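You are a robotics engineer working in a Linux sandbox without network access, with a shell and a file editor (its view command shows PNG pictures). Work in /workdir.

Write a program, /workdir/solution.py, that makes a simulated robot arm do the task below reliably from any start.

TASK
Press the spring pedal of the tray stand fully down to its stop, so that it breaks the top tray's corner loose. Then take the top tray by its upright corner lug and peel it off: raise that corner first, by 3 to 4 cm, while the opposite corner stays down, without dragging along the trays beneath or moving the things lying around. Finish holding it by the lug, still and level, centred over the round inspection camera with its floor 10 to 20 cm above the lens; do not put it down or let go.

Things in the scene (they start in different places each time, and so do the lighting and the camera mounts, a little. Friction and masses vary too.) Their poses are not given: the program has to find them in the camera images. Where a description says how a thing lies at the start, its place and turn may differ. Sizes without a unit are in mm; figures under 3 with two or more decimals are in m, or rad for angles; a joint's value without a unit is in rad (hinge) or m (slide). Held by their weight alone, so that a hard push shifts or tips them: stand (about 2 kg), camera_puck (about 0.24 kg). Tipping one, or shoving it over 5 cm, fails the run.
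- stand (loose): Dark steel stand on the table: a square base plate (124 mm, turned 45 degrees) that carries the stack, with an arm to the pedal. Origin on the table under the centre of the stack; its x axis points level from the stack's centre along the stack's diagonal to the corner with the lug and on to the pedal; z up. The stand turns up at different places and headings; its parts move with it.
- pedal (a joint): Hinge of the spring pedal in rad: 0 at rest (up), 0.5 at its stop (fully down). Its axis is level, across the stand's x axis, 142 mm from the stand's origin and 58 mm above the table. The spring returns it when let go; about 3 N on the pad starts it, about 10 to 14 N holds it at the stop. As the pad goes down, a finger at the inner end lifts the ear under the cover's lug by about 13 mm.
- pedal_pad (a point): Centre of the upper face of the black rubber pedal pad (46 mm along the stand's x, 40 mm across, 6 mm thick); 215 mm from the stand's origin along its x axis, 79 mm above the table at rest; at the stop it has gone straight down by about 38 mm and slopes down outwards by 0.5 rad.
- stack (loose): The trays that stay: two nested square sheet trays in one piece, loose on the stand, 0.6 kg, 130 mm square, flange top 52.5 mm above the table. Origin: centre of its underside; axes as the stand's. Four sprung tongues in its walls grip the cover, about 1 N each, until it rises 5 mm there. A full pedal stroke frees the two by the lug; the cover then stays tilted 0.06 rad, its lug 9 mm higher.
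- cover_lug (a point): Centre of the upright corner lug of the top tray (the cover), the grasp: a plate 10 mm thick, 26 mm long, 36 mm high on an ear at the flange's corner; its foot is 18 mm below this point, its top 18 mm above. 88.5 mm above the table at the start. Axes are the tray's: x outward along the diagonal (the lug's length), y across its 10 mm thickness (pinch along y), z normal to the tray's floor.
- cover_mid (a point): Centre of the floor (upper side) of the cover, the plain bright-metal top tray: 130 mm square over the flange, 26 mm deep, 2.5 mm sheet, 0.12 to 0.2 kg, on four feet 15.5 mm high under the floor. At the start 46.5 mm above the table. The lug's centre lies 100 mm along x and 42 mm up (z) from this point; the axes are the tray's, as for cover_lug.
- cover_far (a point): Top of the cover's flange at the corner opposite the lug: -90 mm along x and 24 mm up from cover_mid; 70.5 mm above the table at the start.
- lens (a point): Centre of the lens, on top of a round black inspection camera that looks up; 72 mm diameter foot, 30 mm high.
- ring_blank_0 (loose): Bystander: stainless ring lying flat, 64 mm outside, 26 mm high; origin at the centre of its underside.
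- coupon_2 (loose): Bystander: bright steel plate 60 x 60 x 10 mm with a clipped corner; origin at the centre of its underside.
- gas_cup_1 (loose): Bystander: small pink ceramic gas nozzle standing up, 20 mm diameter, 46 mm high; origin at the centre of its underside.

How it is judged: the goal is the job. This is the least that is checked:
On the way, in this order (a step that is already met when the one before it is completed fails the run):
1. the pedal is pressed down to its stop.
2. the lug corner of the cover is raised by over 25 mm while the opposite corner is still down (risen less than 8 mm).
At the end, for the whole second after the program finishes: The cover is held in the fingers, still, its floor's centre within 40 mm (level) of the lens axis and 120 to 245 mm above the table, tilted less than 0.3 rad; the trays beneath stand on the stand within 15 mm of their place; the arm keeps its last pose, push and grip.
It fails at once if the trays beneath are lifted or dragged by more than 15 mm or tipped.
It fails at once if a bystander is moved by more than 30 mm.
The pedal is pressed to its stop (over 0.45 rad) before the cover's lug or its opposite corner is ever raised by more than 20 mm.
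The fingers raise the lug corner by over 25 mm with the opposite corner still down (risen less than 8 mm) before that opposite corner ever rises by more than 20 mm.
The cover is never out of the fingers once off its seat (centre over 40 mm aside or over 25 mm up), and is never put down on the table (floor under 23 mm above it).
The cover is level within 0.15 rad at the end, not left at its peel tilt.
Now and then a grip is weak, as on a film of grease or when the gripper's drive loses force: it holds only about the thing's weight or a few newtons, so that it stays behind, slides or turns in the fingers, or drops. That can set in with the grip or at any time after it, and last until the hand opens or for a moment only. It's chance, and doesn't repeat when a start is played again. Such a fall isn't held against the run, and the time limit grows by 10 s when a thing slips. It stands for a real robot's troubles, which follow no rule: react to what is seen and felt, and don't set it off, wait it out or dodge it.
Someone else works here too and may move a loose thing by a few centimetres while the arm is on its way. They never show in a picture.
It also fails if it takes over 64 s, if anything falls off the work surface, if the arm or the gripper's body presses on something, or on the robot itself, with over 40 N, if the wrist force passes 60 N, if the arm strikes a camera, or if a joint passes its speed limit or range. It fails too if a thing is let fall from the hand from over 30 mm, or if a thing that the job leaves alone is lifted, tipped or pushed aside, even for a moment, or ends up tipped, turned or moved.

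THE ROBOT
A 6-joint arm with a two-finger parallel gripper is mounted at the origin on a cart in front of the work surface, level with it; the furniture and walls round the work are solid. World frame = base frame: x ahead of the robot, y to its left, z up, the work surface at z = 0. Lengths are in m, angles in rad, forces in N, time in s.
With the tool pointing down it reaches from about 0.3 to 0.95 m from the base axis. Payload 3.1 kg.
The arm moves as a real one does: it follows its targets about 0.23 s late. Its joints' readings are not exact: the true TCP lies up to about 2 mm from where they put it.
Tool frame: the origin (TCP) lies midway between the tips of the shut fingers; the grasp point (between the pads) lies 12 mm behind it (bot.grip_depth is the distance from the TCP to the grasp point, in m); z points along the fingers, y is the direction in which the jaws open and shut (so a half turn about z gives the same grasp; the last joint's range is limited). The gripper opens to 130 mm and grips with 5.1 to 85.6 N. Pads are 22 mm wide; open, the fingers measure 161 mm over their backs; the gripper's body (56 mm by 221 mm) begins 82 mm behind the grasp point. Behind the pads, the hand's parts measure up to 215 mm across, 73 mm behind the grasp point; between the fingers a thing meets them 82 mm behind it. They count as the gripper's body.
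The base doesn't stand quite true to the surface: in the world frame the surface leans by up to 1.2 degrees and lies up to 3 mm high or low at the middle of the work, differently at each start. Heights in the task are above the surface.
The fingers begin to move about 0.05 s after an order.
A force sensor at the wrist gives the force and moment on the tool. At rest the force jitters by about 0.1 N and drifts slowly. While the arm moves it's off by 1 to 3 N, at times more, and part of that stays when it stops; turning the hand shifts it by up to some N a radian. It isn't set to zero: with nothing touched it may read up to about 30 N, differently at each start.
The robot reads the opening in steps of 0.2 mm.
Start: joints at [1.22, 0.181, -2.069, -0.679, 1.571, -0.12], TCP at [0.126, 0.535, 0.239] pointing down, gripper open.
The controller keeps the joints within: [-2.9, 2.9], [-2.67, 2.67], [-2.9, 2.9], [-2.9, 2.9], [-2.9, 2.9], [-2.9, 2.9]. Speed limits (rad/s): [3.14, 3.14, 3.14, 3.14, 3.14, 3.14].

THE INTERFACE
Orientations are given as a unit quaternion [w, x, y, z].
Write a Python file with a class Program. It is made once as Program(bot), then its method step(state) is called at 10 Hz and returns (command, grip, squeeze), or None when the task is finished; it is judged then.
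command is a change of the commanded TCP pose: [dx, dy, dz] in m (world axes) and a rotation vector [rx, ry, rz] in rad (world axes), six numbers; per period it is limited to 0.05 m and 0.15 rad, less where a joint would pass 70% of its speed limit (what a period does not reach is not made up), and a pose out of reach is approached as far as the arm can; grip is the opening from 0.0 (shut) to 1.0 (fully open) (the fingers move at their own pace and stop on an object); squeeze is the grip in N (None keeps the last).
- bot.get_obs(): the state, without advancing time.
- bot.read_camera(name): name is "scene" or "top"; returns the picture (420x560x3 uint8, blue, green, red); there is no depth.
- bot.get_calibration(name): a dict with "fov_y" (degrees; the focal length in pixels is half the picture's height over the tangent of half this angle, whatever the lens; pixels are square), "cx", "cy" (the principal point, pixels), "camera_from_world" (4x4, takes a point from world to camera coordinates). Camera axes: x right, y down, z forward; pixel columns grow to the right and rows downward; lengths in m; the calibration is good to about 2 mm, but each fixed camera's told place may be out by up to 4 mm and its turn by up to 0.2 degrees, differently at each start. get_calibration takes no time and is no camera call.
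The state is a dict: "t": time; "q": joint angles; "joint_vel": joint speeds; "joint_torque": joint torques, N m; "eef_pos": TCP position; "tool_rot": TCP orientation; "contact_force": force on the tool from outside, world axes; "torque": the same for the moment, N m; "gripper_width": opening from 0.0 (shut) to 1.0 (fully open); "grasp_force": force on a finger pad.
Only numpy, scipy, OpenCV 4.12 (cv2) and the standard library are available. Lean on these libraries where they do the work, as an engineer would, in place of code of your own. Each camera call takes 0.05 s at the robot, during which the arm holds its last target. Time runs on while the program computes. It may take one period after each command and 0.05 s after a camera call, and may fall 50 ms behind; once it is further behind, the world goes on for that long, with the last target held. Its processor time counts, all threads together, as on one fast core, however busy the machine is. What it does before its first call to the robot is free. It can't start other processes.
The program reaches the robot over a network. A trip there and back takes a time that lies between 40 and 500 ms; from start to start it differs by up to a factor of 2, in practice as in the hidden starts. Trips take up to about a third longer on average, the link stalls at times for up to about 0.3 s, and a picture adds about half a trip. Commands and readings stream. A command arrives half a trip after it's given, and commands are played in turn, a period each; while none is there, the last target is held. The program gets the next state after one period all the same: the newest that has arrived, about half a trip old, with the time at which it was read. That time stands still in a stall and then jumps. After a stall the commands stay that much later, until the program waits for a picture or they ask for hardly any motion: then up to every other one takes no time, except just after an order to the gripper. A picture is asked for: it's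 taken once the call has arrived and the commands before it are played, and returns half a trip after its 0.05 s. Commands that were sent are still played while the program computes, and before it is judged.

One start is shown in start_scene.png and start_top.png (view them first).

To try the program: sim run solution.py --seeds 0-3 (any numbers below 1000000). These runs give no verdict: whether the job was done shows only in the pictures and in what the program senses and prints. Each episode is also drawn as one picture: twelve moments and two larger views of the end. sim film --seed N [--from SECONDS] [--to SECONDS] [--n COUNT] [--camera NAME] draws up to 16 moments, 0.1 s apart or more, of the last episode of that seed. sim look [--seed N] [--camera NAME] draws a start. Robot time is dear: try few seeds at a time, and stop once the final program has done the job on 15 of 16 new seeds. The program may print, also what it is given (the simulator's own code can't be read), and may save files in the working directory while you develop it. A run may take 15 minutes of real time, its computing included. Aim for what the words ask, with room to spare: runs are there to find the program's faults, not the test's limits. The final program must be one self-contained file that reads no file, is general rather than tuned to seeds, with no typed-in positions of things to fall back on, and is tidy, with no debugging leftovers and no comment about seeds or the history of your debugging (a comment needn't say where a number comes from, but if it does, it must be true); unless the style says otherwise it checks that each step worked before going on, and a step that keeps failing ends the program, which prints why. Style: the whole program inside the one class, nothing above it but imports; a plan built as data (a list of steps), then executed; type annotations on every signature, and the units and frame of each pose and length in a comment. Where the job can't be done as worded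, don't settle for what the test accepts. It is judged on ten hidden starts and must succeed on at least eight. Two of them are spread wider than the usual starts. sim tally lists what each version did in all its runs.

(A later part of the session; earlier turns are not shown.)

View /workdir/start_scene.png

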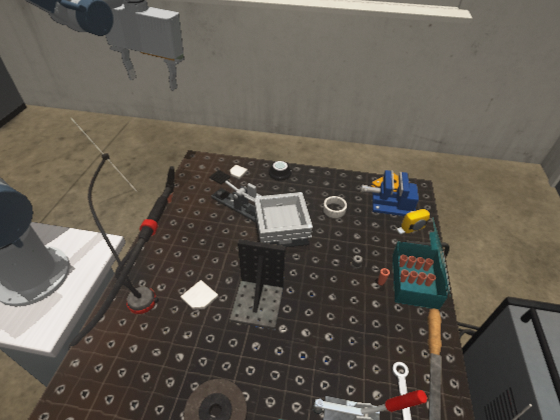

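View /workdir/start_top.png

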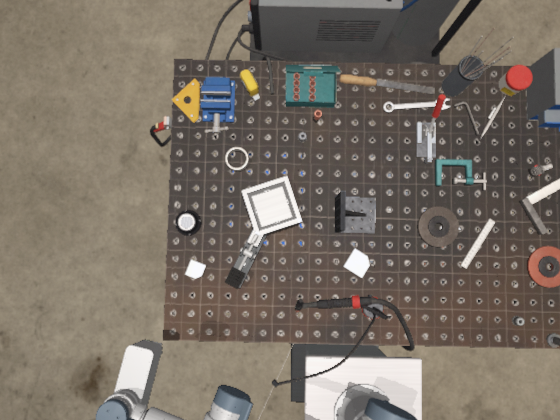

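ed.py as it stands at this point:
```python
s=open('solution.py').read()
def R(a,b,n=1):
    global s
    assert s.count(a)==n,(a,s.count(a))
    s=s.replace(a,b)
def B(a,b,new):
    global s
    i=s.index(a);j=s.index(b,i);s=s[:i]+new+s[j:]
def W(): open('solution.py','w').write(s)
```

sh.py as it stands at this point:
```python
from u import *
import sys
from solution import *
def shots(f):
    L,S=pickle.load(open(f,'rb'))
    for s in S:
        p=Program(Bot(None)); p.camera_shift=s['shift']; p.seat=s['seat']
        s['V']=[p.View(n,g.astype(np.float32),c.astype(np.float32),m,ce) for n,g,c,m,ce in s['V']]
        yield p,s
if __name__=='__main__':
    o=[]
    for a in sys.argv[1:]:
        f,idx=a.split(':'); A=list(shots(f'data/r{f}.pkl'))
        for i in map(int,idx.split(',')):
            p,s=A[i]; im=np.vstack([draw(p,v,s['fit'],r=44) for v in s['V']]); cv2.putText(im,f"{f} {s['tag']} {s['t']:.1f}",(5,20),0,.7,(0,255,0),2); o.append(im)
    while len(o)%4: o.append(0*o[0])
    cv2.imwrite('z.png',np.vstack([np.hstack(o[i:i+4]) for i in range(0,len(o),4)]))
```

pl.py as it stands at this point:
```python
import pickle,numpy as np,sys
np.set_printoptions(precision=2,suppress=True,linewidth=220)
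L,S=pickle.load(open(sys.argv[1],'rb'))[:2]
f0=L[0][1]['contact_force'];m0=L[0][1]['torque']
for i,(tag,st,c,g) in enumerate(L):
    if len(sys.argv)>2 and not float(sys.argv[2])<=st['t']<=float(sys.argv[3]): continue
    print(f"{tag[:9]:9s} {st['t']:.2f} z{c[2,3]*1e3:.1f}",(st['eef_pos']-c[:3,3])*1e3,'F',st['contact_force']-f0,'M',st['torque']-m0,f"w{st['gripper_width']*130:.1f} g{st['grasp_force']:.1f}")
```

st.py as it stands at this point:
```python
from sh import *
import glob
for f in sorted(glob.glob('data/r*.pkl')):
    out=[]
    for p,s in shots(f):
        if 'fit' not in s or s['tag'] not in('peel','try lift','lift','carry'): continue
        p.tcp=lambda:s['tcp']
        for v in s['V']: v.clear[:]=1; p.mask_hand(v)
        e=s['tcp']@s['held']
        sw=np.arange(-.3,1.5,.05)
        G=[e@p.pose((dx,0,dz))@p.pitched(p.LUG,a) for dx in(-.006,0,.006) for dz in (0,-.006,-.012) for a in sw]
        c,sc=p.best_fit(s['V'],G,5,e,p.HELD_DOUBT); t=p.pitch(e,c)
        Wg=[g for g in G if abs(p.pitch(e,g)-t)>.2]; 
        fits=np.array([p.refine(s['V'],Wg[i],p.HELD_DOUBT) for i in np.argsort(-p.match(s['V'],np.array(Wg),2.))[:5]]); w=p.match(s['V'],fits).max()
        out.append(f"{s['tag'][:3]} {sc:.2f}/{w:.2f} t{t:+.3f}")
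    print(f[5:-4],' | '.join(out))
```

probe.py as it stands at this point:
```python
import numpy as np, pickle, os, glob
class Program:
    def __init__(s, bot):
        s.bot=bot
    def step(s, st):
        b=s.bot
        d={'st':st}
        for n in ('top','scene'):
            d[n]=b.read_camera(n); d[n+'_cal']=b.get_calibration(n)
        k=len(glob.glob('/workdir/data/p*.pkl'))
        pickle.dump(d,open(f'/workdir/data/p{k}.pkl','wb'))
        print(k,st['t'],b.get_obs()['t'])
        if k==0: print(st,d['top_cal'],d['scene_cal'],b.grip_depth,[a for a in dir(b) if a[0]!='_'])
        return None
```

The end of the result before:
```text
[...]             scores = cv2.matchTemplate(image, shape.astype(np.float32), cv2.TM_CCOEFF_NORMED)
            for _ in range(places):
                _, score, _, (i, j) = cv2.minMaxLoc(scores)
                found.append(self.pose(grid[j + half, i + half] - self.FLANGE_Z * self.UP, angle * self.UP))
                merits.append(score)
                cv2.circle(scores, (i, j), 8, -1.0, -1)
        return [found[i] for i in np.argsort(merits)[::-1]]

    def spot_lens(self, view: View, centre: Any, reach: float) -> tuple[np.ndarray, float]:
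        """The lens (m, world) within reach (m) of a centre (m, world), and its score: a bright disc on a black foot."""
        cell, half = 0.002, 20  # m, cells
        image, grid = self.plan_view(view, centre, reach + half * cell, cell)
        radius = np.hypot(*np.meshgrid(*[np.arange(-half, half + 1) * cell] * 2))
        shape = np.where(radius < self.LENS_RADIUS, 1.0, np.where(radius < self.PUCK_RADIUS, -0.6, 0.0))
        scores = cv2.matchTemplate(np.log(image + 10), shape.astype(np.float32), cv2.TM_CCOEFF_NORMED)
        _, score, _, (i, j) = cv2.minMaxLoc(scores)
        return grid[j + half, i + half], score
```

```bash
cd /workdir; python - <<'E'
from ed import *
R('''        step = self.sample(view.grey, line + 0.7 * normal[:, None]) - self.sample(view.grey, line - 0.7 * normal[:, None])
        step = cv2.GaussianBlur(step, (5, 1), 0)''','''        half = 0.7 * normal[:, None]
        step = cv2.GaussianBlur(self.sample(view.grey, line + half) - self.sample(view.grey, line - half), (5, 1), 0)''')
R('self.gap, self.squeeze = 0.0, 40.0','self.gap, self.squeeze = 0.0, self.IDLE_GRIP')
R('self.APPROACH_GAP, 20.0','self.APPROACH_GAP, self.IDLE_GRIP',2)
R('LIGHT_GRIP, FIRM_GRIP = 5.1, 80.0','LIGHT_GRIP, IDLE_GRIP, FIRM_GRIP = 5.1, 20.0, 80.0')
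R('self.OPENING, self.LIGHT_GRIP  # m, N','self.OPENING, self.IDLE_GRIP  # m, N')
R('''    SEAT_HEIGHT, TABLE_HEIGHT, LENS_HEIGHT = 0.0465, 0.018, 0.030  # m above the table: cover's floor (twice), lens
''','''    SEAT_HEIGHT, FALLEN_HEIGHT = 0.0465, 0.018  # m above the table: the cover's floor when seated, and on the table
    LENS_HEIGHT = 0.030  # m above the table
''')
R('self.TABLE_HEIGHT','self.FALLEN_HEIGHT')
R('self.SEAT_HEIGHT)[0]\n','self.SEAT_HEIGHT)[0]  # cover, world\n')
R('self.SEAT_HEIGHT + self.LENS_HEIGHT\n','self.SEAT_HEIGHT + self.LENS_HEIGHT  # m, world height\n')
R('start, rest = self.cover.copy(), self.force()\n','start, rest = self.cover.copy(), self.force()  # cover, world; N, world\n')
R('across = self.target[:3, 1]\n','across = self.target[:3, 1]  # the jaws\' axis, world\n')
R('rest) @ across\n','rest) @ across  # N\n')
R('height * self.UP\n        return self.pointing','height * self.UP  # m, world\n        return self.pointing')
R('''        self.target = self.tcp()
        steps''','''        self.target = self.tcp()  # the arm is at rest, so this drops any offset between target and reading
        steps''')
R('(-0.2, -0.1, 0, 0.1, 0.2)]\n','(-0.2, -0.1, 0, 0.1, 0.2)]  # cover, world\n')
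R('LENS_SEEN = 0.52','LENS_SEEN = 0.5')
W()
E
awk 'length>120{print NR": "length}' solution.py; sim run solution.py --seeds 100-107
```

```text
seed 100: ran (30.46 s, 1.59 s of it while the program computed)
  peaks (forces smoothed over 0.04 s; joint_speed as a share of its limit): {'wrist_N': 18.8, 'joint_speed': 0.31}
  printed:
    Pedal at its stop, with 18 N on the pad.
    Peeled: the lug corner rose by 36 mm, the far one by -9 mm.
    Holding the cover 140 mm over the lens, 2 mm from the aim, tilted 0.004 rad.
seed 101: ran (30.94 s, 1.33 s of it while the program computed)
  peaks (forces smoothed over 0.04 s; joint_speed as a share of its limit): {'wrist_N': 22.06, 'joint_speed': 0.32}
  printed:
    Pedal at its stop, with 19 N on the pad.
    Peeled: the lug corner rose by 36 mm, the far one by -9 mm.
    Holding the cover 140 mm over the lens, 2 mm from the aim, tilted 0.007 rad.
seed 102: ran (42.21 s, 3.31 s of it while the program computed)
  peaks (forces smoothed over 0.04 s; joint_speed as a share of its limit): {'wrist_N': 19.75, 'joint_speed': 0.32}; upsets: ['camera_puck was moved 26 mm at 3.0 s']
  printed:
    Pedal at its stop, with 18 N on the pad.
    22.1 s: 'peel' failed: the cover has turned by -0.16 rad in the fingers
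    22.8 s: 'lay back' failed: the jaws are 5.9 mm apart, not on the lug
    Peeled: the lug corner rose by 36 mm, the far one by -10 mm.
    Holding the cover 141 mm over the lens, 8 mm from the aim, tilted 0.011 rad.
seed 103: ran (63.71 s, 5.72 s of it while the program computed)
  peaks (forces smoothed over 0.04 s; joint_speed as a share of its limit): {'wrist_N': 19.91, 'joint_speed': 0.3}; upsets: ['camera_puck was moved 18 mm at 5.6 s']
  printed:
    Pedal at its stop, with 18 N on the pad.
    21.3 s: 'peel' failed: the cover has turned by -0.07 rad in the fingers
    35.5 s: 'peel' failed: the cover has turned by -0.15 rad in the fingers
    49.3 s: 'peel' failed: the cover has turned by -0.09 rad in the fingers
    62.3 s: 'peel' failed: the cover has turned by -0.13 rad in the fingers
    Giving up: 'peel' failed 4 times.
seed 104: ran (31.07 s, 1.26 s of it while the program computed)
  peaks (forces smoothed over 0.04 s; joint_speed as a share of its limit): {'wrist_N': 19.85, 'joint_speed': 0.31}
  printed:
    Pedal at its stop, with 18 N on the pad.
    Peeled: the lug corner rose by 35 mm, the far one by -10 mm.
    Holding the cover 139 mm over the lens, 4 mm from the aim, tilted 0.007 rad.
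seed 105: ran (29.95 s, 1.43 s of it while the program computed)
  peaks (forces smoothed over 0.04 s; joint_speed as a share of its limit): {'wrist_N': 19.54, 'joint_speed': 0.32}; upsets: ['camera_puck was moved 29 mm at 5.4 s']
  printed:
    Pedal at its stop, with 18 N on the pad.
    Peeled: the lug corner rose by 35 mm, the far one by -10 mm.
    Holding the cover 141 mm over the lens, 5 mm from the aim, tilted 0.009 rad.
seed 106: ran (31.2 s, 1.39 s of it while the program computed)
  peaks (forces smoothed over 0.04 s; joint_speed as a share of its limit): {'wrist_N': 22.86, 'joint_speed': 0.32}
  printed:
    Pedal at its stop, with 19 N on the pad.
    Peeled: the lug corner rose by 35 mm, the far one by -9 mm.
    Holding the cover 141 mm over the lens, 7 mm from the aim, tilted 0.012 rad.
seed 107: ran (30.23 s, 1.63 s of it while the program computed)
  peaks (forces smoothed over 0.04 s; joint_speed as a share of its limit): {'wrist_N': 20.42, 'joint_speed': 0.3}
  printed:
    Pedal at its stop, with 18 N on the pad.
    Peeled: the lug corner rose by 35 mm, the far one by -9 mm.
    Holding the cover 140 mm over the lens, 2 mm from the aim, tilted 0.007 rad.
seed 100 drawn, picture: /workdir/pics/film_35_100.png
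seed 101 drawn, picture: /workdir/pics/film_35_101.png
seed 102 drawn, picture: /workdir/pics/film_35_102.png
seed 103 drawn, picture: /workdir/pics/film_35_103.png
seed 104 drawn, picture: /workdir/pics/film_35_104.png
seed 105 drawn, picture: /workdir/pics/film_35_105.png
seed 106 drawn, picture: /workdir/pics/film_35_106.png
seed 107 drawn, picture: /workdir/pics/film_35_107.png
8 run
```

```bash
cd /workdir; python mkdev.py; sim run dev.py --seeds 102-103
```

```text
seed 102: ran (29.79 s, 1.03 s of it while the program computed)
  peaks (forces smoothed over 0.04 s; joint_speed as a share of its limit): {'wrist_N': 20.85, 'joint_speed': 0.32}; upsets: ['camera_puck was moved 26 mm at 3.0 s']
  printed:
    /workdir/data/r7917.pkl
    Pedal at its stop, with 19 N on the pad.
    Peeled: the lug corner rose by 36 mm, the far one by -10 mm.
    Holding the cover 141 mm over the lens, 8 mm from the aim, tilted 0.012 rad.
    survey@0.0 Lt0.83/674 reach pedal@0.3 [m0.93 p-0.001 lug-0 far0 d0.1] Lt0.83/27 Ls0.68/30 press pedal@3.8 dz-1.5 check cover loose@11.7 [m0.92 p0.061 lug9 far-2 d1.1] Lt0.83/0 Ls0.56/7 grasp lug@15.0 [m0.93 p0.063 lug9 far-2 d0.1] Lt0.83/0 Ls0.35/6 peel@18.7 [m0.94 p0.245 lug36 far-10 d2.7] Lt0.82/0 Ls0.36/23 try lift@21.4 [m0.96 p0.244 lug54 far8 d0.4] Lt0.83/0 Ls0.36/41 lift@23.0 [m0.89 p-0.002 lug122 far123 d1.0] Lt0.83/0 Ls0.46/8 carry@25.2 [m0.91 p0.008 lug126 far124 d2.4] Lt0.38/62 Ls0.71/6
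seed 103: ran (62.61 s, 5.79 s of it while the program computed)
  peaks (forces smoothed over 0.04 s; joint_speed as a share of its limit): {'wrist_N': 20.81, 'joint_speed': 0.3}; upsets: ['camera_puck was moved 18 mm at 5.5 s']
  printed:
    /workdir/data/r1975.pkl
    Pedal at its stop, with 19 N on the pad.
    21.1 s: 'peel' failed: the cover has turned by -0.07 rad in the fingers
    34.2 s: 'peel' failed: the cover has turned by -0.10 rad in the fingers
    47.9 s: 'peel' failed: the cover has turned by -0.13 rad in the fingers
    61.1 s: 'peel' failed: the cover has turned by -0.12 rad in the fingers
    Giving up: 'peel' failed 4 times.
    survey@0.0 Lt0.81/697 reach pedal@0.4 [m0.70 p-0.045 lug-6 far3 d1.5] Lt0.81/0 Ls0.67/12 press pedal@3.8 dz-1.2 check cover loose@11.5 [m0.60 p0.129 lug14 far-10 d8.2] Lt0.59/16 Ls0.68/29 grasp lug@14.3 [m0.85 p0.166 lug16 far-15 d3.3] Lt0.62/13 Ls0.65/0 peel@18.1 [m0.77 p0.206 lug31 far-8 d4.0] Lt0.64/13 Ls0.43/66 lay back@21.1 let go@23.9 [m0.62 p0.128 lug14 far-10 d2.2] Lt0.57/0 Ls0.67/13 reach lug@25.9 [m0.73 p0.161 lug16 far-14 d4.1] Lt0.48/13 Ls0.65/2 grasp lug@27.5 [m0.79 p0.215 lug21 far-19 d0.7] Lt0.50/13 Ls0.56/2 peel@31.5 [m0.72 p0.197 lug29 far-8 d7.5] Lt0.62/12 Ls0.40/69 lay back@34.2 let go@37.1 [m0.72 p0.114 lug12 far-9 d3.6] Lt0.54/2 Ls0.64/12 reach lug@39.1 [m0.71 p0.130 lug15 far-9 d2.3] Lt0.46/13 Ls0.66/2 grasp lug@40.8 [m0.78 p0.159 lug17 far-12 d2.1] Lt0.49/14 Ls0.60/4 peel@45.0 [m0.74 p0.139 lug26 far0 d5.2] Lt0.56/12 Ls0.46/66 lay back@47.9 let go@50.7 [m0.70 p0.072 lug10 far-3 d8.5] Lt0.51/0 Ls0.63/13 reach lug@52.7 [m0.70 p0.069 lug10 far-3 d0.3] Lt0.43/13 Ls0.65/0 grasp lug@54.3 [m0.77 p0.061 lug9 far-2 d0.2] Lt0.50/13 Ls0.65/0 peel@58.4 [m0.74 p0.117 lug25 far3 d5.7] Lt0.62/13 Ls0.40/64
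seed 102 drawn, picture: /workdir/pics/film_37_102.png
seed 103 drawn, picture: /workdir/pics/film_37_103.png
2 run
```

```bash
cd /workdir; python sh.py 1975:1,2,3,4; python - <<'E'
from sh import *
A=list(shots('data/r1975.pkl')); print(A[1][1]['shift'],A[1][1]['seat'].round(3))
E
sim film --seed 103 --from 0 --to 1 --n 1
```

View /workdir/z.png

```text
{'top': array([-0.00263984,  0.00183348,  0.00310743]), 'scene': array([ 0.00263988, -0.00183351, -0.00351159])} [[-0.99   0.141 -0.003  0.568]
 [-0.141 -0.99   0.002  0.295]
 [-0.003  0.002  1.     0.046]
 [ 0.     0.     0.     1.   ]]
picture: /workdir/pics/part_2_103.png
```

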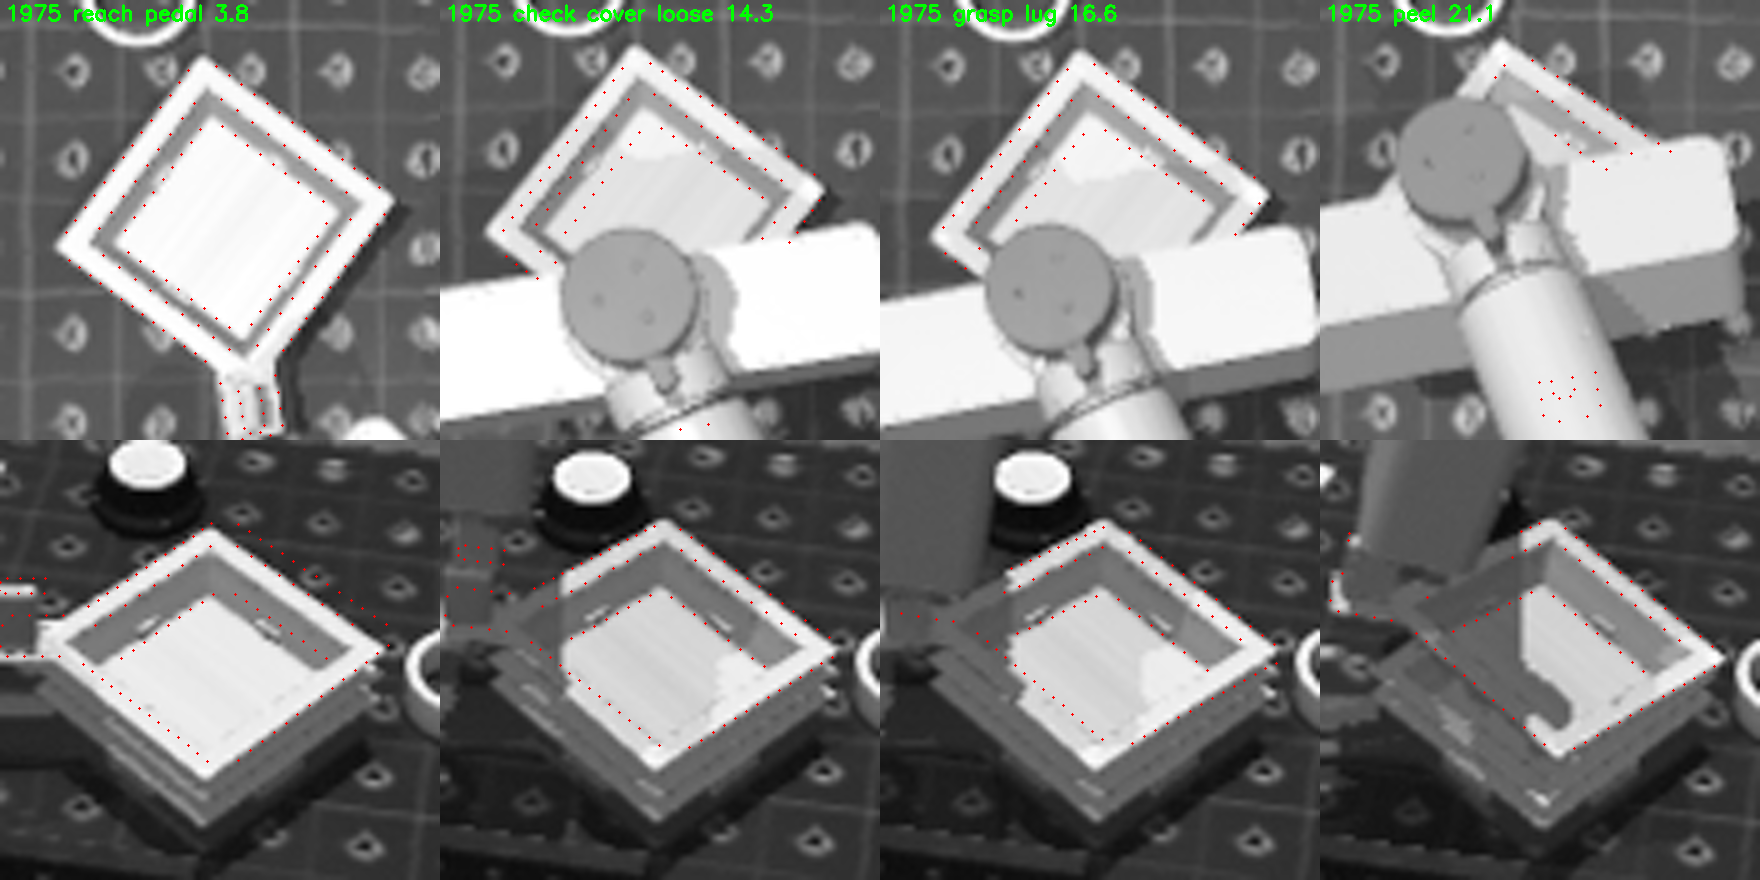

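```bash
cd /workdir; python - <<'E'
from ed import *
R('''        self.seat = self.refine(views, rough, [1''','''        shifts = self.level_shifts(0.024, 0.002)  # world: the side view may show the cover this far off
        best = shifts[np.argmax(self.match(views[1:], shifts @ rough))]
        self.camera_shift[views[1].name][:] = best[:3, 3]
        self.seat = self.refine(views, rough, [1''')
R('''        if self.match(views, self.seat[None])[0] < self.SEEN_WELL:
            return "the cover is not to be seen"''','''        if min(self.match([view], self.seat[None])[0] for view in views) < self.SEEN_WELL:
            return "the cover is not to be seen in both pictures"''')
B('        steps = np.arange(-0.054','        turns = [','')
R('[shift @ turned for shift in shifts for turned in turns]','[shift @ turned for shift in self.level_shifts(0.054, 0.006) for turned in turns]')
R('''    def pitched(self''','''    @staticmethod
    def level_shifts(reach: float, cell: float) -> np.ndarray:
        """Shifts as poses (world) on a level grid, out to a reach (m) in steps of a cell (m)."""
        steps = np.arange(-reach, reach + cell / 2, cell)
        shifts = np.tile(np.eye(4), (len(steps) ** 2, 1, 1))
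        shifts[:, :2, 3] = np.dstack(np.meshgrid(steps, steps)).reshape(-1, 2)
        return shifts

    def pitched(self''')
W()
E
cat > st2.py <<'E'
from sh import *
import glob
rng=np.random.default_rng(0)
for f in sorted(glob.glob('data/r*.pkl')):
    p,s=next(shots(f)); res=[]
    for k in range(13):
        V=[];E=[]
        for v in s['V']:
            e=rng.uniform(-.007,.007,3)*(k>0); M=v.matrix.copy(); M[:,3]+=M[:,:3]@e; V.append(v._replace(matrix=M))
        p=Program(Bot(None)); p.look=lambda:V
        g=p.survey(); next(g)
        try: next(g)
        except StopIteration as ex: r=ex.value
        res.append([p.match([v],p.seat[None])[0] for v in V]+[r is None])
        if k==0: sh={n:(x*1e3).round(1).tolist() for n,x in p.camera_shift.items()}
    res=np.array(res); print(f,res[0].round(2),res.min(0).round(2),sh)
E
python st2.py
```

```text
data/r000.pkl [0.93 0.97 1.  ] [0.93 0.97 1.  ] {'top': [1.3, 0.8, 4.7], 'scene': [-1.3, -0.8, 1.0]}
data/r1975.pkl [0.94 0.95 1.  ] [0.94 0.95 1.  ] {'top': [1.2, 4.9, 3.9], 'scene': [-1.2, -4.9, -5.5]}
data/r203.pkl [0.88 0.97 1.  ] [0.88 0.97 1.  ] {'top': [-0.6, -0.7, 3.3], 'scene': [0.6, 0.7, -3.0]}
data/r2873.pkl [0.92 0.85 1.  ] [0.92 0.84 1.  ] {'top': [-1.2, 1.1, 5.9], 'scene': [1.2, -1.1, -3.1]}
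data/r4103.pkl [0.92 0.87 1.  ] [0.92 0.87 1.  ] {'top': [-1.3, 0.7, 2.6], 'scene': [1.3, -0.7, -2.0]}
data/r413.pkl [0.92 0.96 1.  ] [0.91 0.96 1.  ] {'top': [-2.7, 0.0, 4.6], 'scene': [2.7, -0.0, -3.1]}
data/r5297.pkl [0.93 0.97 1.  ] [0.93 0.97 1.  ] {'top': [-0.6, 1.2, 2.0], 'scene': [0.6, -1.2, 0.8]}
data/r6300.pkl [0.94 0.91 1.  ] [0.94 0.9  1.  ] {'top': [-1.3, 1.7, 1.9], 'scene': [1.3, -1.7, -0.6]}
data/r6502.pkl [0.91 0.97 1.  ] [0.91 0.97 1.  ] {'top': [3.3, -0.4, 2.8], 'scene': [-3.3, 0.4, -1.2]}
data/r6844.pkl [0.92 0.9  1.  ] [0.92 0.88 1.  ] {'top': [-1.1, -0.9, 3.7], 'scene': [1.1, 0.9, -1.4]}
data/r6896.pkl [0.92 0.91 1.  ] [0.91 0.91 1.  ] {'top': [-0.4, 2.5, 2.6], 'scene': [0.4, -2.5, -1.7]}
data/r6908.pkl [0.91 0.97 1.  ] [0.91 0.97 1.  ] {'top': [-0.6, -1.4, 4.2], 'scene': [0.6, 1.4, -1.7]}
data/r7917.pkl [0.95 0.92 1.  ] [0.94 0.92 1.  ] {'top': [2.5, 1.7, 3.3], 'scene': [-2.5, -1.7, -2.3]}
data/r8594.pkl [0.9  0.97 1.  ] [0.9  0.97 1.  ] {'top': [1.2, 0.6, 2.5], 'scene': [-1.2, -0.6, -0.5]}
data/r8832.pkl [0.93 0.96 1.  ] [0.93 0.96 1.  ] {'top': [1.1, -0.4, 3.7], 'scene': [-1.1, 0.4, -1.6]}
```

```bash
cd /workdir; python mkdev.py; sim run dev.py --seeds 103; python pl.py data/r1975.pkl 16.5 23 | awk 'NR%2' | cut -c1-130; sim run solution.py --seeds 200-207
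```

```text
seed 103: ran (29.88 s, 1.43 s of it while the program computed)
  peaks (forces smoothed over 0.04 s; joint_speed as a share of its limit): {'wrist_N': 19.84, 'joint_speed': 0.3}; upsets: ['camera_puck was moved 18 mm at 6.1 s']
  printed:
    /workdir/data/r1975.pkl
    Pedal at its stop, with 18 N on the pad.
    Peeled: the lug corner rose by 35 mm, the far one by -9 mm.
    Holding the cover 141 mm over the lens, 3 mm from the aim, tilted 0.008 rad.
    survey@0.0 Lt0.81/692 reach pedal@0.4 [m0.95 p-0.002 lug-0 far0 d0.1] Lt0.81/0 Ls0.66/2 press pedal@3.9 dz2.8 check cover loose@12.4 [m0.93 p0.061 lug10 far-2 d1.6] Lt0.71/14 Ls0.67/16 grasp lug@15.2 [m0.98 p0.062 lug10 far-2 d0.1] Lt0.79/2 Ls0.66/3 peel@19.3 [m0.91 p0.239 lug35 far-9 d3.9] Lt0.74/2 Ls0.47/2 try lift@22.2 [m0.84 p0.237 lug53 far9 d0.8] Lt0.72/0 Ls0.50/4 lift@23.7 [m0.96 p0.013 lug125 far122 d1.0] Lt0.59/3 Ls0.31/67 carry@26.1 [m0.95 p0.016 lug127 far123 d2.7] Lt0.34/55 Ls0.71/3
seed 103 drawn, picture: /workdir/pics/film_38_103.png
1 run
grasp lug 16.59 z95.1 [ 1.03 -0.   14.79] F [-0.38 -0.17 -0.05] M [-0.22  0.06  0.03] w44.9 g0.0
grasp lug 16.79 z88.4 [ 0.69  0.12 11.13] F [-0.09 -0.48 -0.52] M [-0.22  0.06  0.02] w44.9 g0.0
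grasp lug 16.99 z86.0 [0.23 0.17 5.54] F [-0.94  0.06 -0.11] M [-0.22  0.07  0.02] w44.9 g0.0
grasp lug 17.19 z86.0 [-0.11  0.24  1.3 ] F [-0.27 -0.31  0.04] M [-0.22  0.06  0.02] w44.9 g0.0
grasp lug 17.39 z86.0 [-0.15  0.3   0.21] F [-0.15  0.08 -0.07] M [-0.21  0.05  0.03] w44.9 g0.0
grasp lug 18.15 z86.0 [-0.02 -0.02 -0.05] F [-0.19 -0.01 -0.05] M [-0.21  0.05  0.03] w44.9 g0.0
grasp lug 18.48 z86.0 [-0.03 -0.23 -0.11] F [ 0.03 -0.85 -0.3 ] M [-0.43  0.   -0.05] w10.6 g5.1
grasp lug 18.68 z86.0 [-0.04 -0.24 -0.13] F [ 0.06 -0.93 -0.27] M [-0.44  0.01 -0.04] w10.6 g5.1
grasp lug 18.88 z86.0 [ 0.06 -0.44 -0.12] F [-0.06 -0.53 -0.25] M [-0.56 -0.17 -0.16] w9.6 g79.4
grasp lug 19.08 z86.0 [ 0.11 -0.56 -0.11] F [-0.58 -1.27  0.16] M [-0.55  0.09 -0.08] w9.6 g79.3
grasp lug 19.28 z86.0 [ 0.11 -0.56 -0.11] F [-0.3  -1.35  0.36] M [-0.58  0.07 -0.08] w9.6 g79.3
peel      19.48 z86.6 [-0.12 -0.58 -0.78] F [-0.36 -1.41  0.25] M [-0.58  0.06 -0.08] w9.6 g79.3
peel      19.68 z88.5 [-0.75 -0.62 -2.66] F [-0.1  -1.69  0.13] M [-0.65 -0.   -0.1 ] w9.6 g79.3
peel      19.88 z91.4 [-2.05 -0.54 -5.55] F [ 1.44 -2.67  1.92] M [-0.85 -0.7  -0.2 ] w9.6 g79.3
peel      20.08 z95.1 [-2.77 -0.48 -6.93] F [ 1.6  -2.98  0.53] M [-0.93 -0.64 -0.22] w9.6 g79.3
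peel      20.28 z99.1 [-3.3  -0.4  -7.64] F [ 0.64 -3.18 -0.11] M [-0.9  -0.37 -0.2 ] w9.6 g79.3
peel      20.48 z103.1 [-3.87  0.06 -7.81] F [-0.72 -1.98  0.22] M [-0.58 -0.02 -0.09] w9.6 g79.3
peel      20.68 z106.6 [-4.03  0.16 -7.45] F [-1.03 -1.56  0.64] M [-0.53 -0.01 -0.05] w9.6 g79.3
peel      20.88 z109.4 [-3.72  0.19 -6.4 ] F [-1.17 -1.34  0.05] M [-0.47  0.03 -0.02] w9.6 g79.3
peel      21.08 z111.2 [-2.77  0.03 -4.71] F [-1.33 -1.14 -0.34] M [-0.43  0.15  0.01] w9.6 g79.4
peel      21.28 z111.8 [-1.56 -0.13 -2.64] F [-1.28 -1.12 -0.85] M [-0.46  0.18  0.01] w9.6 g79.3
peel      21.48 z111.8 [-0.6  -0.14 -0.99] F [-1.45 -1.43 -1.5 ] M [-0.47  0.21 -0.  ] w9.6 g79.3
peel      21.68 z111.8 [-0.27 -0.12 -0.38] F [-1.3  -1.6  -1.56] M [-0.51  0.2   0.  ] w9.6 g79.3
try lift  22.31 z112.4 [-0.06 -0.03 -0.76] F [-1.59 -1.66 -1.59] M [-0.52  0.21 -0.01] w9.6 g79.3
try lift  22.51 z117.3 [-0.07 -0.05 -5.22] F [-1.2  -1.59 -1.66] M [-0.54  0.19 -0.02] w9.6 g79.3
try lift  22.71 z124.2 [ 0.38  0.44 -8.53] F [-0.24  0.03 -1.72] M [-0.16 -0.09  0.03] w9.6 g79.4
try lift  22.91 z129.1 [ 0.15  0.28 -7.71] F [-0.45 -0.2  -1.38] M [-0.19 -0.08  0.03] w9.6 g79.4
seed 200: ran (30.43 s, 1.51 s of it while the program computed)
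  peaks (forces smoothed over 0.04 s; joint_speed as a share of its limit): {'wrist_N': 19.11, 'joint_speed': 0.32}
  printed:
    Pedal at its stop, with 17 N on the pad.
    Peeled: the lug corner rose by 35 mm, the far one by -9 mm.
    Holding the cover 140 mm over the lens, 2 mm from the aim, tilted 0.010 rad.
seed 201: ran (31.35 s, 1.25 s of it while the program computed)
  peaks (forces smoothed over 0.04 s; joint_speed as a share of its limit): {'wrist_N': 21.63, 'joint_speed': 0.32}
  printed:
    Pedal at its stop, with 20 N on the pad.
    Peeled: the lug corner rose by 36 mm, the far one by -10 mm.
    Holding the cover 140 mm over the lens, 6 mm from the aim, tilted 0.009 rad.
seed 202: ran (29.79 s, 2.12 s of it while the program computed)
  peaks (forces smoothed over 0.04 s; joint_speed as a share of its limit): {'wrist_N': 20.18, 'joint_speed': 0.31}
  printed:
    Pedal at its stop, with 18 N on the pad.
    Peeled: the lug corner rose by 34 mm, the far one by -9 mm.
    Holding the cover 140 mm over the lens, 4 mm from the aim, tilted 0.010 rad.
seed 203: ran (32.2 s, 1.76 s of it while the program computed)
  peaks (forces smoothed over 0.04 s; joint_speed as a share of its limit): {'wrist_N': 19.98, 'joint_speed': 0.31}
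  printed:
    Pedal at its stop, with 19 N on the pad.
    Peeled: the lug corner rose by 36 mm, the far one by -9 mm.
    Holding the cover 141 mm over the lens, 1 mm from the aim, tilted 0.010 rad.
seed 204: ran (30.37 s, 1.81 s of it while the program computed)
  peaks (forces smoothed over 0.04 s; joint_speed as a share of its limit): {'wrist_N': 19.92, 'joint_speed': 0.31}
  printed:
    Pedal at its stop, with 18 N on the pad.
    Peeled: the lug corner rose by 35 mm, the far one by -9 mm.
    Holding the cover 140 mm over the lens, 3 mm from the aim, tilted 0.005 rad.
seed 205: ran (2.69 s, 0.24 s of it while the program computed)
  peaks (forces smoothed over 0.04 s; joint_speed as a share of its limit): {'wrist_N': 0.32, 'joint_speed': 0.0}
  printed:
    0.4 s: 'survey' failed: the cover is not to be seen in both pictures
    0.8 s: 'survey' failed: the cover is not to be seen in both pictures
    1.3 s: 'survey' failed: the cover is not to be seen in both pictures
    Giving up: 'survey' failed 3 times.
seed 206: ran (32.08 s, 1.93 s of it while the program computed)
  peaks (forces smoothed over 0.04 s; joint_speed as a share of its limit): {'wrist_N': 20.86, 'joint_speed': 0.32}
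  printed:
    Pedal at its stop, with 19 N on the pad.
    Peeled: the lug corner rose by 36 mm, the far one by -9 mm.
    Holding the cover 139 mm over the lens, 3 mm from the aim, tilted 0.011 rad.
seed 207: ran (30.37 s, 1.2 s of it while the program computed)
  peaks (forces smoothed over 0.04 s; joint_speed as a share of its limit): {'wrist_N': 20.4, 'joint_speed': 0.32}; upsets: ['camera_puck was moved 16 mm at 4.3 s']
  printed:
    Pedal at its stop, with 18 N on the pad.
    Peeled: the lug corner rose by 35 mm, the far one by -9 mm.
    Holding the cover 140 mm over the lens, 3 mm from the aim, tilted 0.007 rad.
seed 200 drawn, picture: /workdir/pics/film_46_200.png
seed 201 drawn, picture: /workdir/pics/film_46_201.png
seed 202 drawn, picture: /workdir/pics/film_46_202.png
seed 203 drawn, picture: /workdir/pics/film_46_203.png
seed 204 drawn, picture: /workdir/pics/film_46_204.png
seed 205 drawn, picture: /workdir/pics/film_46_205.png
seed 206 drawn, picture: /workdir/pics/film_46_206.png
seed 207 drawn, picture: /workdir/pics/film_46_207.png
8 run
```

```bash
cd /workdir; sim run probe.py --seeds 205; cat > a5.py <<'E'
from sh import *
d=load(8); p=Program(Bot(d)); p.bot.get_obs=lambda:d['st']; p.state=d['st']
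g=p.survey(); next(g)
try: next(g)
except StopIteration as ex: print(ex.value)
V=p.look(); print(p.seat.round(3),p.camera_shift,[p.match([v],p.seat[None]) for v in V])
cv2.imwrite('z.png',np.vstack([np.hstack([d['top'],d['scene']]),np.hstack([draw(p,v,p.seat,d[v.name],r=56) for v in V])]))
E
python a5.py
```

View /workdir/z.png

```text
seed 205: ran (1.58 s)
  peaks (forces smoothed over 0.04 s; joint_speed as a share of its limit): {'wrist_N': 0.32, 'joint_speed': 0.0}
  printed:
    8 0.0 0.2583
1 run
the cover is not to be seen in both pictures
[[-0.934 -0.356 -0.018  0.541]
 [ 0.356 -0.935 -0.001  0.261]
 [-0.017 -0.007  1.     0.053]
 [ 0.     0.     0.     1.   ]] {'top': array([-0.00025269,  0.00291704,  0.00254896]), 'scene': array([ 0.00025252, -0.00291714,  0.0027457 ])} [array([0.82255224]), array([0.54350391])]
```

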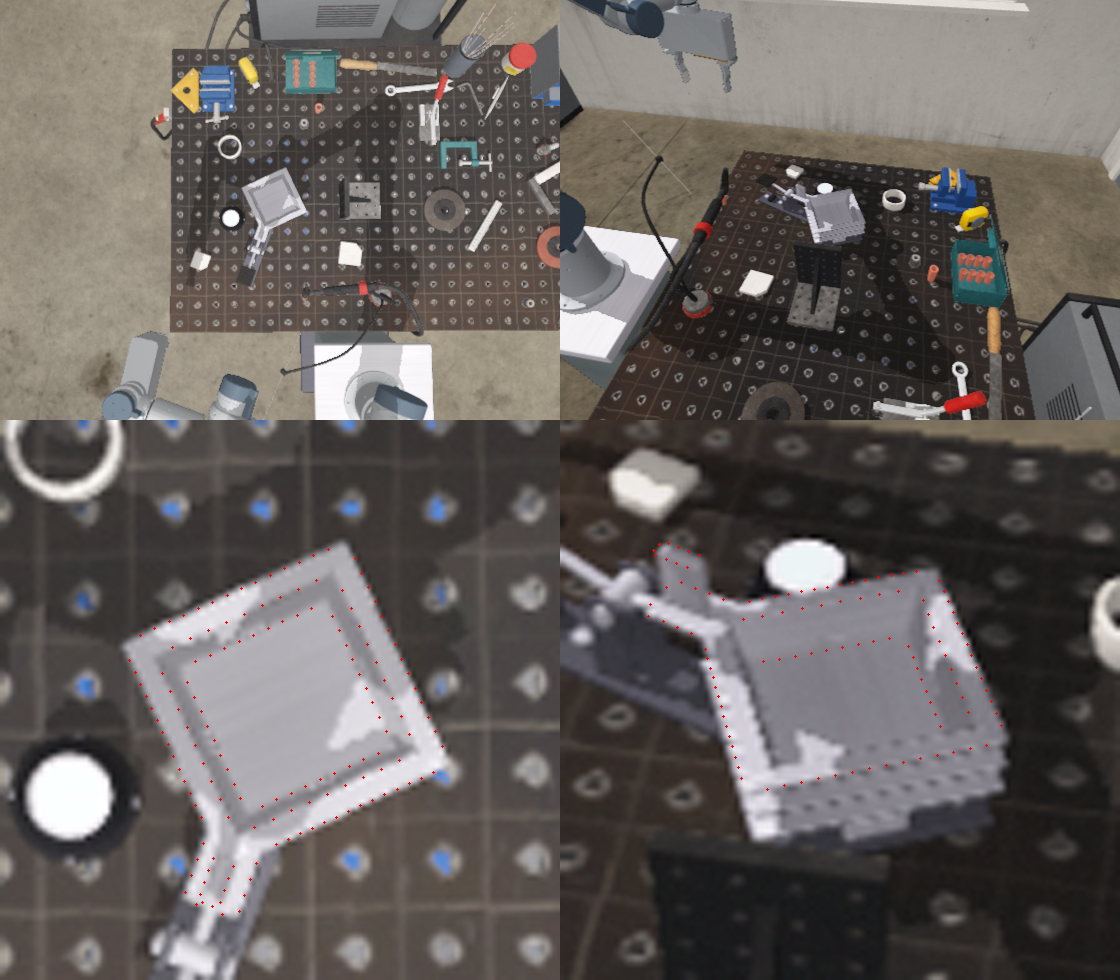

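```bash
cd /workdir; sed -i "s|k=len(glob.glob('/workdir/data/p\*.pkl'))|k=100+abs(int(d['top_cal']['camera_from_world'][0][3]*1e9))%100000|" probe.py; sim run probe.py --seeds 300-323 | grep -A1 printed | grep -v -e printed -e '^--' | awk '{printf $1" "}'; cat > a6.py <<'E'
from sh import *
import glob
F=sorted(glob.glob('data/p*.pkl')); o=[]
for f in F:
    d=pickle.load(open(f,'rb')); line=f[6:-4].ljust(7)
    for C in (35.,20.):
        p=Program(Bot(d)); p.CONTRAST=C; p.SEEN_WELL=0; p.bot.get_obs=lambda:d['st']; p.state=d['st']
        g=p.survey(); next(g)
        try: next(g)
        except StopIteration as ex: r=ex.value
        V=p.look(); m=[p.match([v],p.seat[None])[0] for v in V]
        line+=f" | {m[0]:.2f} {m[1]:.2f} {p.seat[:3,3].round(4)} h{np.degrees(p.heading(p.seat))%360:.1f} t{p.tilt(p.seat):.3f}"
    print(line,r,'lens',p.lens[:2].round(3),round(p.spot_lens(V[0],p.lens,.01)[1],2))
    o.append((m[1],np.vstack([draw(p,v,p.seat,d[v.name],r=55,z=3) for v in V])))
o=[i for _,i in sorted(o,key=lambda x:x[0])]
cv2.imwrite('z.png',np.vstack([np.hstack(o[:5]),np.hstack(o[5:10])]))
E
echo; python a6.py; sed -i 's/^for f in sorted/Program.CONTRAST=20.\nfor f in sorted/' st.py; python st.py
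```

View /workdir/z.png

```text
88989 54838 62149 24553 90147 16183 49310 12125 25602 9504 38551 19532 15592 23523 54070 92607 82745 15570 26191 26720 76707 45796 84456 34875 
0       | 0.93 0.97 [0.6044 0.225  0.0541] h151.8 t0.011 | 0.93 0.97 [0.6043 0.225  0.0541] h151.8 t0.010 None lens [0.512 0.454] 0.84
1       | 0.92 0.96 [0.5732 0.3413 0.0466] h192.0 t0.015 | 0.92 0.96 [0.5732 0.3413 0.0466] h192.0 t0.014 None lens [0.5  0.49] 0.84
12125   | 0.91 0.75 [0.5468 0.3503 0.0492] h189.9 t0.014 | 0.94 0.86 [0.5467 0.3509 0.0488] h189.9 t0.015 None lens [0.508 0.5  ] 0.85
15570   | 0.94 0.96 [0.6413 0.1759 0.0457] h186.2 t0.009 | 0.94 0.97 [0.6412 0.1758 0.046 ] h186.2 t0.010 None lens [0.478 0.388] 0.85
15592   | 0.91 0.96 [0.545  0.2241 0.0498] h152.2 t0.008 | 0.90 0.97 [0.545  0.2241 0.0497] h152.2 t0.009 None lens [0.506 0.434] 0.84
16183   | 0.90 0.93 [0.5267 0.2837 0.0489] h174.8 t0.020 | 0.90 0.93 [0.5267 0.2835 0.049 ] h174.9 t0.020 None lens [0.482 0.414] 0.83
19532   | 0.89 0.64 [0.5791 0.3046 0.0497] h181.5 t0.007 | 0.96 0.73 [0.5792 0.3055 0.0487] h181.6 t0.007 None lens [0.49  0.424] 0.83
2       | 0.93 0.95 [0.5939 0.2144 0.0492] h155.1 t0.011 | 0.95 0.96 [0.5939 0.2143 0.0492] h155.1 t0.010 None lens [0.516 0.452] 0.8
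23523   | 0.92 0.93 [0.5436 0.3207 0.0467] h168.5 t0.016 | 0.93 0.93 [0.5435 0.3208 0.0467] h168.5 t0.016 None lens [0.492 0.46 ] 0.82
24553   | 0.95 0.97 [0.5768 0.2827 0.0462] h162.8 t0.004 | 0.95 0.97 [0.5768 0.2828 0.0462] h162.8 t0.003 None lens [0.512 0.478] 0.82
25602   | 0.95 0.97 [0.5738 0.3369 0.0469] h172.7 t0.023 | 0.94 0.97 [0.5738 0.3368 0.0469] h172.7 t0.023 None lens [0.508 0.466] 0.83
26191   | 0.93 0.97 [0.5747 0.2586 0.0468] h155.6 t0.014 | 0.93 0.97 [0.5747 0.2586 0.0468] h155.6 t0.014 None lens [0.564 0.42 ] 0.85
26720   | 0.94 0.96 [0.5536 0.3371 0.0464] h163.1 t0.004 | 0.94 0.97 [0.5536 0.3373 0.0462] h163.1 t0.004 None lens [0.514 0.478] 0.83
3       | 0.88 0.97 [0.5558 0.2612 0.0469] h176.6 t0.022 | 0.87 0.98 [0.5558 0.2611 0.047 ] h176.6 t0.022 None lens [0.512 0.478] 0.81
34875   | 0.93 0.97 [0.5344 0.3077 0.0459] h183.4 t0.008 | 0.93 0.97 [0.5343 0.3078 0.0459] h183.4 t0.008 None lens [0.522 0.466] 0.83
38551   | 0.93 0.74 [0.6146 0.2487 0.0472] h180.8 t0.003 | 0.96 0.83 [0.6146 0.2491 0.0466] h180.9 t0.007 None lens [0.588 0.398] 0.84
4       | 0.93 0.97 [0.585  0.2718 0.0502] h154.5 t0.004 | 0.93 0.97 [0.585  0.2719 0.0502] h154.5 t0.004 None lens [0.538 0.444] 0.83
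45796   | 0.89 0.94 [0.5929 0.21   0.0498] h182.4 t0.015 | 0.88 0.94 [0.5929 0.2099 0.0498] h182.4 t0.015 None lens [0.59  0.408] 0.82
49310   | 0.93 0.96 [0.5966 0.2248 0.0479] h188.5 t0.021 | 0.93 0.97 [0.5966 0.2249 0.0477] h188.5 t0.021 None lens [0.5   0.432] 0.84
5       | 0.94 0.90 [0.5287 0.2457 0.0477] h163.5 t0.017 | 0.94 0.93 [0.5287 0.2466 0.0469] h163.6 t0.018 None lens [0.51 0.38] 0.84
54070   | 0.92 0.97 [0.5745 0.331  0.0485] h175.8 t0.014 | 0.92 0.98 [0.5745 0.331  0.0486] h175.8 t0.015 None lens [0.524 0.498] 0.81
54838   | 0.88 0.93 [0.6032 0.1981 0.047 ] h191.2 t0.008 | 0.93 0.96 [0.6032 0.1983 0.0471] h191.2 t0.007 None lens [0.514 0.436] 0.82
6       | 0.91 0.97 [0.623  0.2233 0.0498] h167.4 t0.011 | 0.90 0.97 [0.623  0.2232 0.0498] h167.4 t0.011 None lens [0.446 0.36 ] 0.86
62149   | 0.91 0.97 [0.5491 0.2461 0.0461] h175.3 t0.016 | 0.90 0.97 [0.5491 0.2462 0.0459] h175.3 t0.016 None lens [0.54 0.42] 0.84
7       | 0.90 0.97 [0.5397 0.2619 0.0491] h161.1 t0.019 | 0.89 0.97 [0.5397 0.262  0.049 ] h161.2 t0.019 None lens [0.484 0.472] 0.83
76707   | 0.91 0.96 [0.6156 0.2019 0.0493] h179.0 t0.014 | 0.90 0.96 [0.6156 0.2019 0.0495] h179.0 t0.014 None lens [0.566 0.368] 0.84
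8       | 0.82 0.54 [0.5412 0.2608 0.0534] h159.2 t0.018 | 0.86 0.60 [0.5414 0.2616 0.0531] h159.3 t0.019 None lens [0.496 0.38 ] 0.84
82745   | 0.88 0.63 [0.6572 0.1933 0.0489] h173.5 t0.016 | 0.89 0.69 [0.6572 0.194  0.0485] h173.5 t0.016 None lens [0.466 0.342] 0.85
84456   | 0.91 0.97 [0.5793 0.2955 0.0488] h162.4 t0.007 | 0.90 0.98 [0.5793 0.2956 0.0488] h162.4 t0.007 None lens [0.532 0.482] 0.84
88989   | 0.93 0.92 [0.5386 0.2152 0.0471] h162.3 t0.012 | 0.93 0.93 [0.5386 0.2153 0.047 ] h162.3 t0.012 None lens [0.498 0.434] 0.85
90147   | 0.90 0.97 [0.5956 0.3074 0.0488] h178.4 t0.015 | 0.90 0.97 [0.5957 0.3076 0.0487] h178.3 t0.015 None lens [0.51  0.486] 0.83
92607   | 0.89 0.96 [0.5587 0.2865 0.0475] h183.0 t0.007 | 0.88 0.96 [0.5587 0.2866 0.0473] h183.0 t0.006 None lens [0.52  0.474] 0.84
9504    | 0.94 0.95 [0.5698 0.2269 0.0491] h178.0 t0.018 | 0.94 0.95 [0.5698 0.227  0.0491] h178.0 t0.018 None lens [0.586 0.402] 0.83
r000 pee 0.72/0.56 t+0.014 | try 0.71/0.52 t+0.002 | lif 0.91/0.91 t+0.005 | car 0.85/0.84 t+0.004 | car 0.80/0.80 t+0.000 | car 0.84/0.84 t+0.001 | car 0.82/0.78 t-0.002
r1975 pee 0.96/0.94 t+0.004 | try 0.89/0.36 t-0.001 | lif 0.97/0.97 t+0.002 | car 0.96/0.95 t+0.006
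r203 pee 0.80/0.78 t+0.002 | try 0.73/0.34 t+0.105 | pee 0.78/0.32 t-0.000 | try 0.79/0.37 t-0.005 | lif 0.84/0.84 t+0.010 | car 0.83/0.82 t+0.007
r2873 pee 0.49/0.37 t-0.001 | pee 0.53/0.32 t+0.007 | try 0.56/0.18 t+0.007 | lif 0.72/0.36 t-0.000 | car 0.68/0.67 t+0.215 | car 0.86/0.88 t+0.018
r4103 pee 0.97/0.96 t+0.001 | try 0.95/0.82 t-0.001 | lif 0.94/0.93 t+0.008 | car 0.93/0.93 t+0.004
r413 pee 0.80/0.19 t+0.003 | try 0.76/0.58 t+0.005 | lif 0.96/0.96 t+0.006 | car 0.94/0.95 t+0.007
r5297 pee 0.95/0.91 t+0.002 | try 0.94/0.79 t-0.004 | lif 0.94/0.91 t+0.017 | car 0.94/0.94 t+0.004
r6300 pee 0.88/0.88 t+0.009 | try 0.96/0.95 t+0.005 | lif 0.88/0.87 t+0.001 | car 0.93/0.92 t+0.007
r6502 pee 0.94/0.94 t+0.006 | try 0.95/0.50 t-0.002 | lif 0.97/0.98 t+0.001 | car 0.95/0.94 t+0.004
r6844 pee 0.80/0.77 t+0.004 | try 0.79/0.71 t+0.004 | lif 0.84/0.82 t+0.003 | try 0.77/0.53 t+0.004 | lif 0.86/0.86 t+0.003 | car 0.88/0.88 t+0.004
r6896 pee 0.90/0.91 t+0.006 | try 0.84/0.71 t-0.001 | lif 0.52/0.41 t+0.733 | pee 0.88/0.87 t+0.006 | try 0.84/0.74 t-0.005 | lif 0.90/0.86 t+0.007 | car 0.95/0.94 t-0.000
r6908 pee 0.95/0.95 t+0.006 | try 0.96/0.64 t-0.001 | lif 0.94/0.69 t-0.000 | car 0.95/0.95 t+0.008
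r7917 pee 0.96/0.96 t+0.007 | try 0.97/0.97 t+0.000 | lif 0.89/0.80 t-0.002 | car 0.90/0.90 t+0.008
r8594 pee 0.88/0.87 t+0.006 | try 0.91/0.72 t-0.002 | lif 0.89/0.89 t+0.006 | car 0.27/0.25 t+0.576 | pee 0.88/0.88 t+0.007 | try 0.91/0.77 t-0.006 | lif 0.88/0.87 t+0.009 | car 0.88/0.88 t-0.002
r8832 pee 0.92/0.92 t+0.012 | try 0.88/0.72 t-0.005 | lif 0.91/0.92 t+0.005 | try 0.89/0.89 t+0.003 | lif 0.90/0.90 t+0.000 | car 0.92/0.92 t+0.002
```

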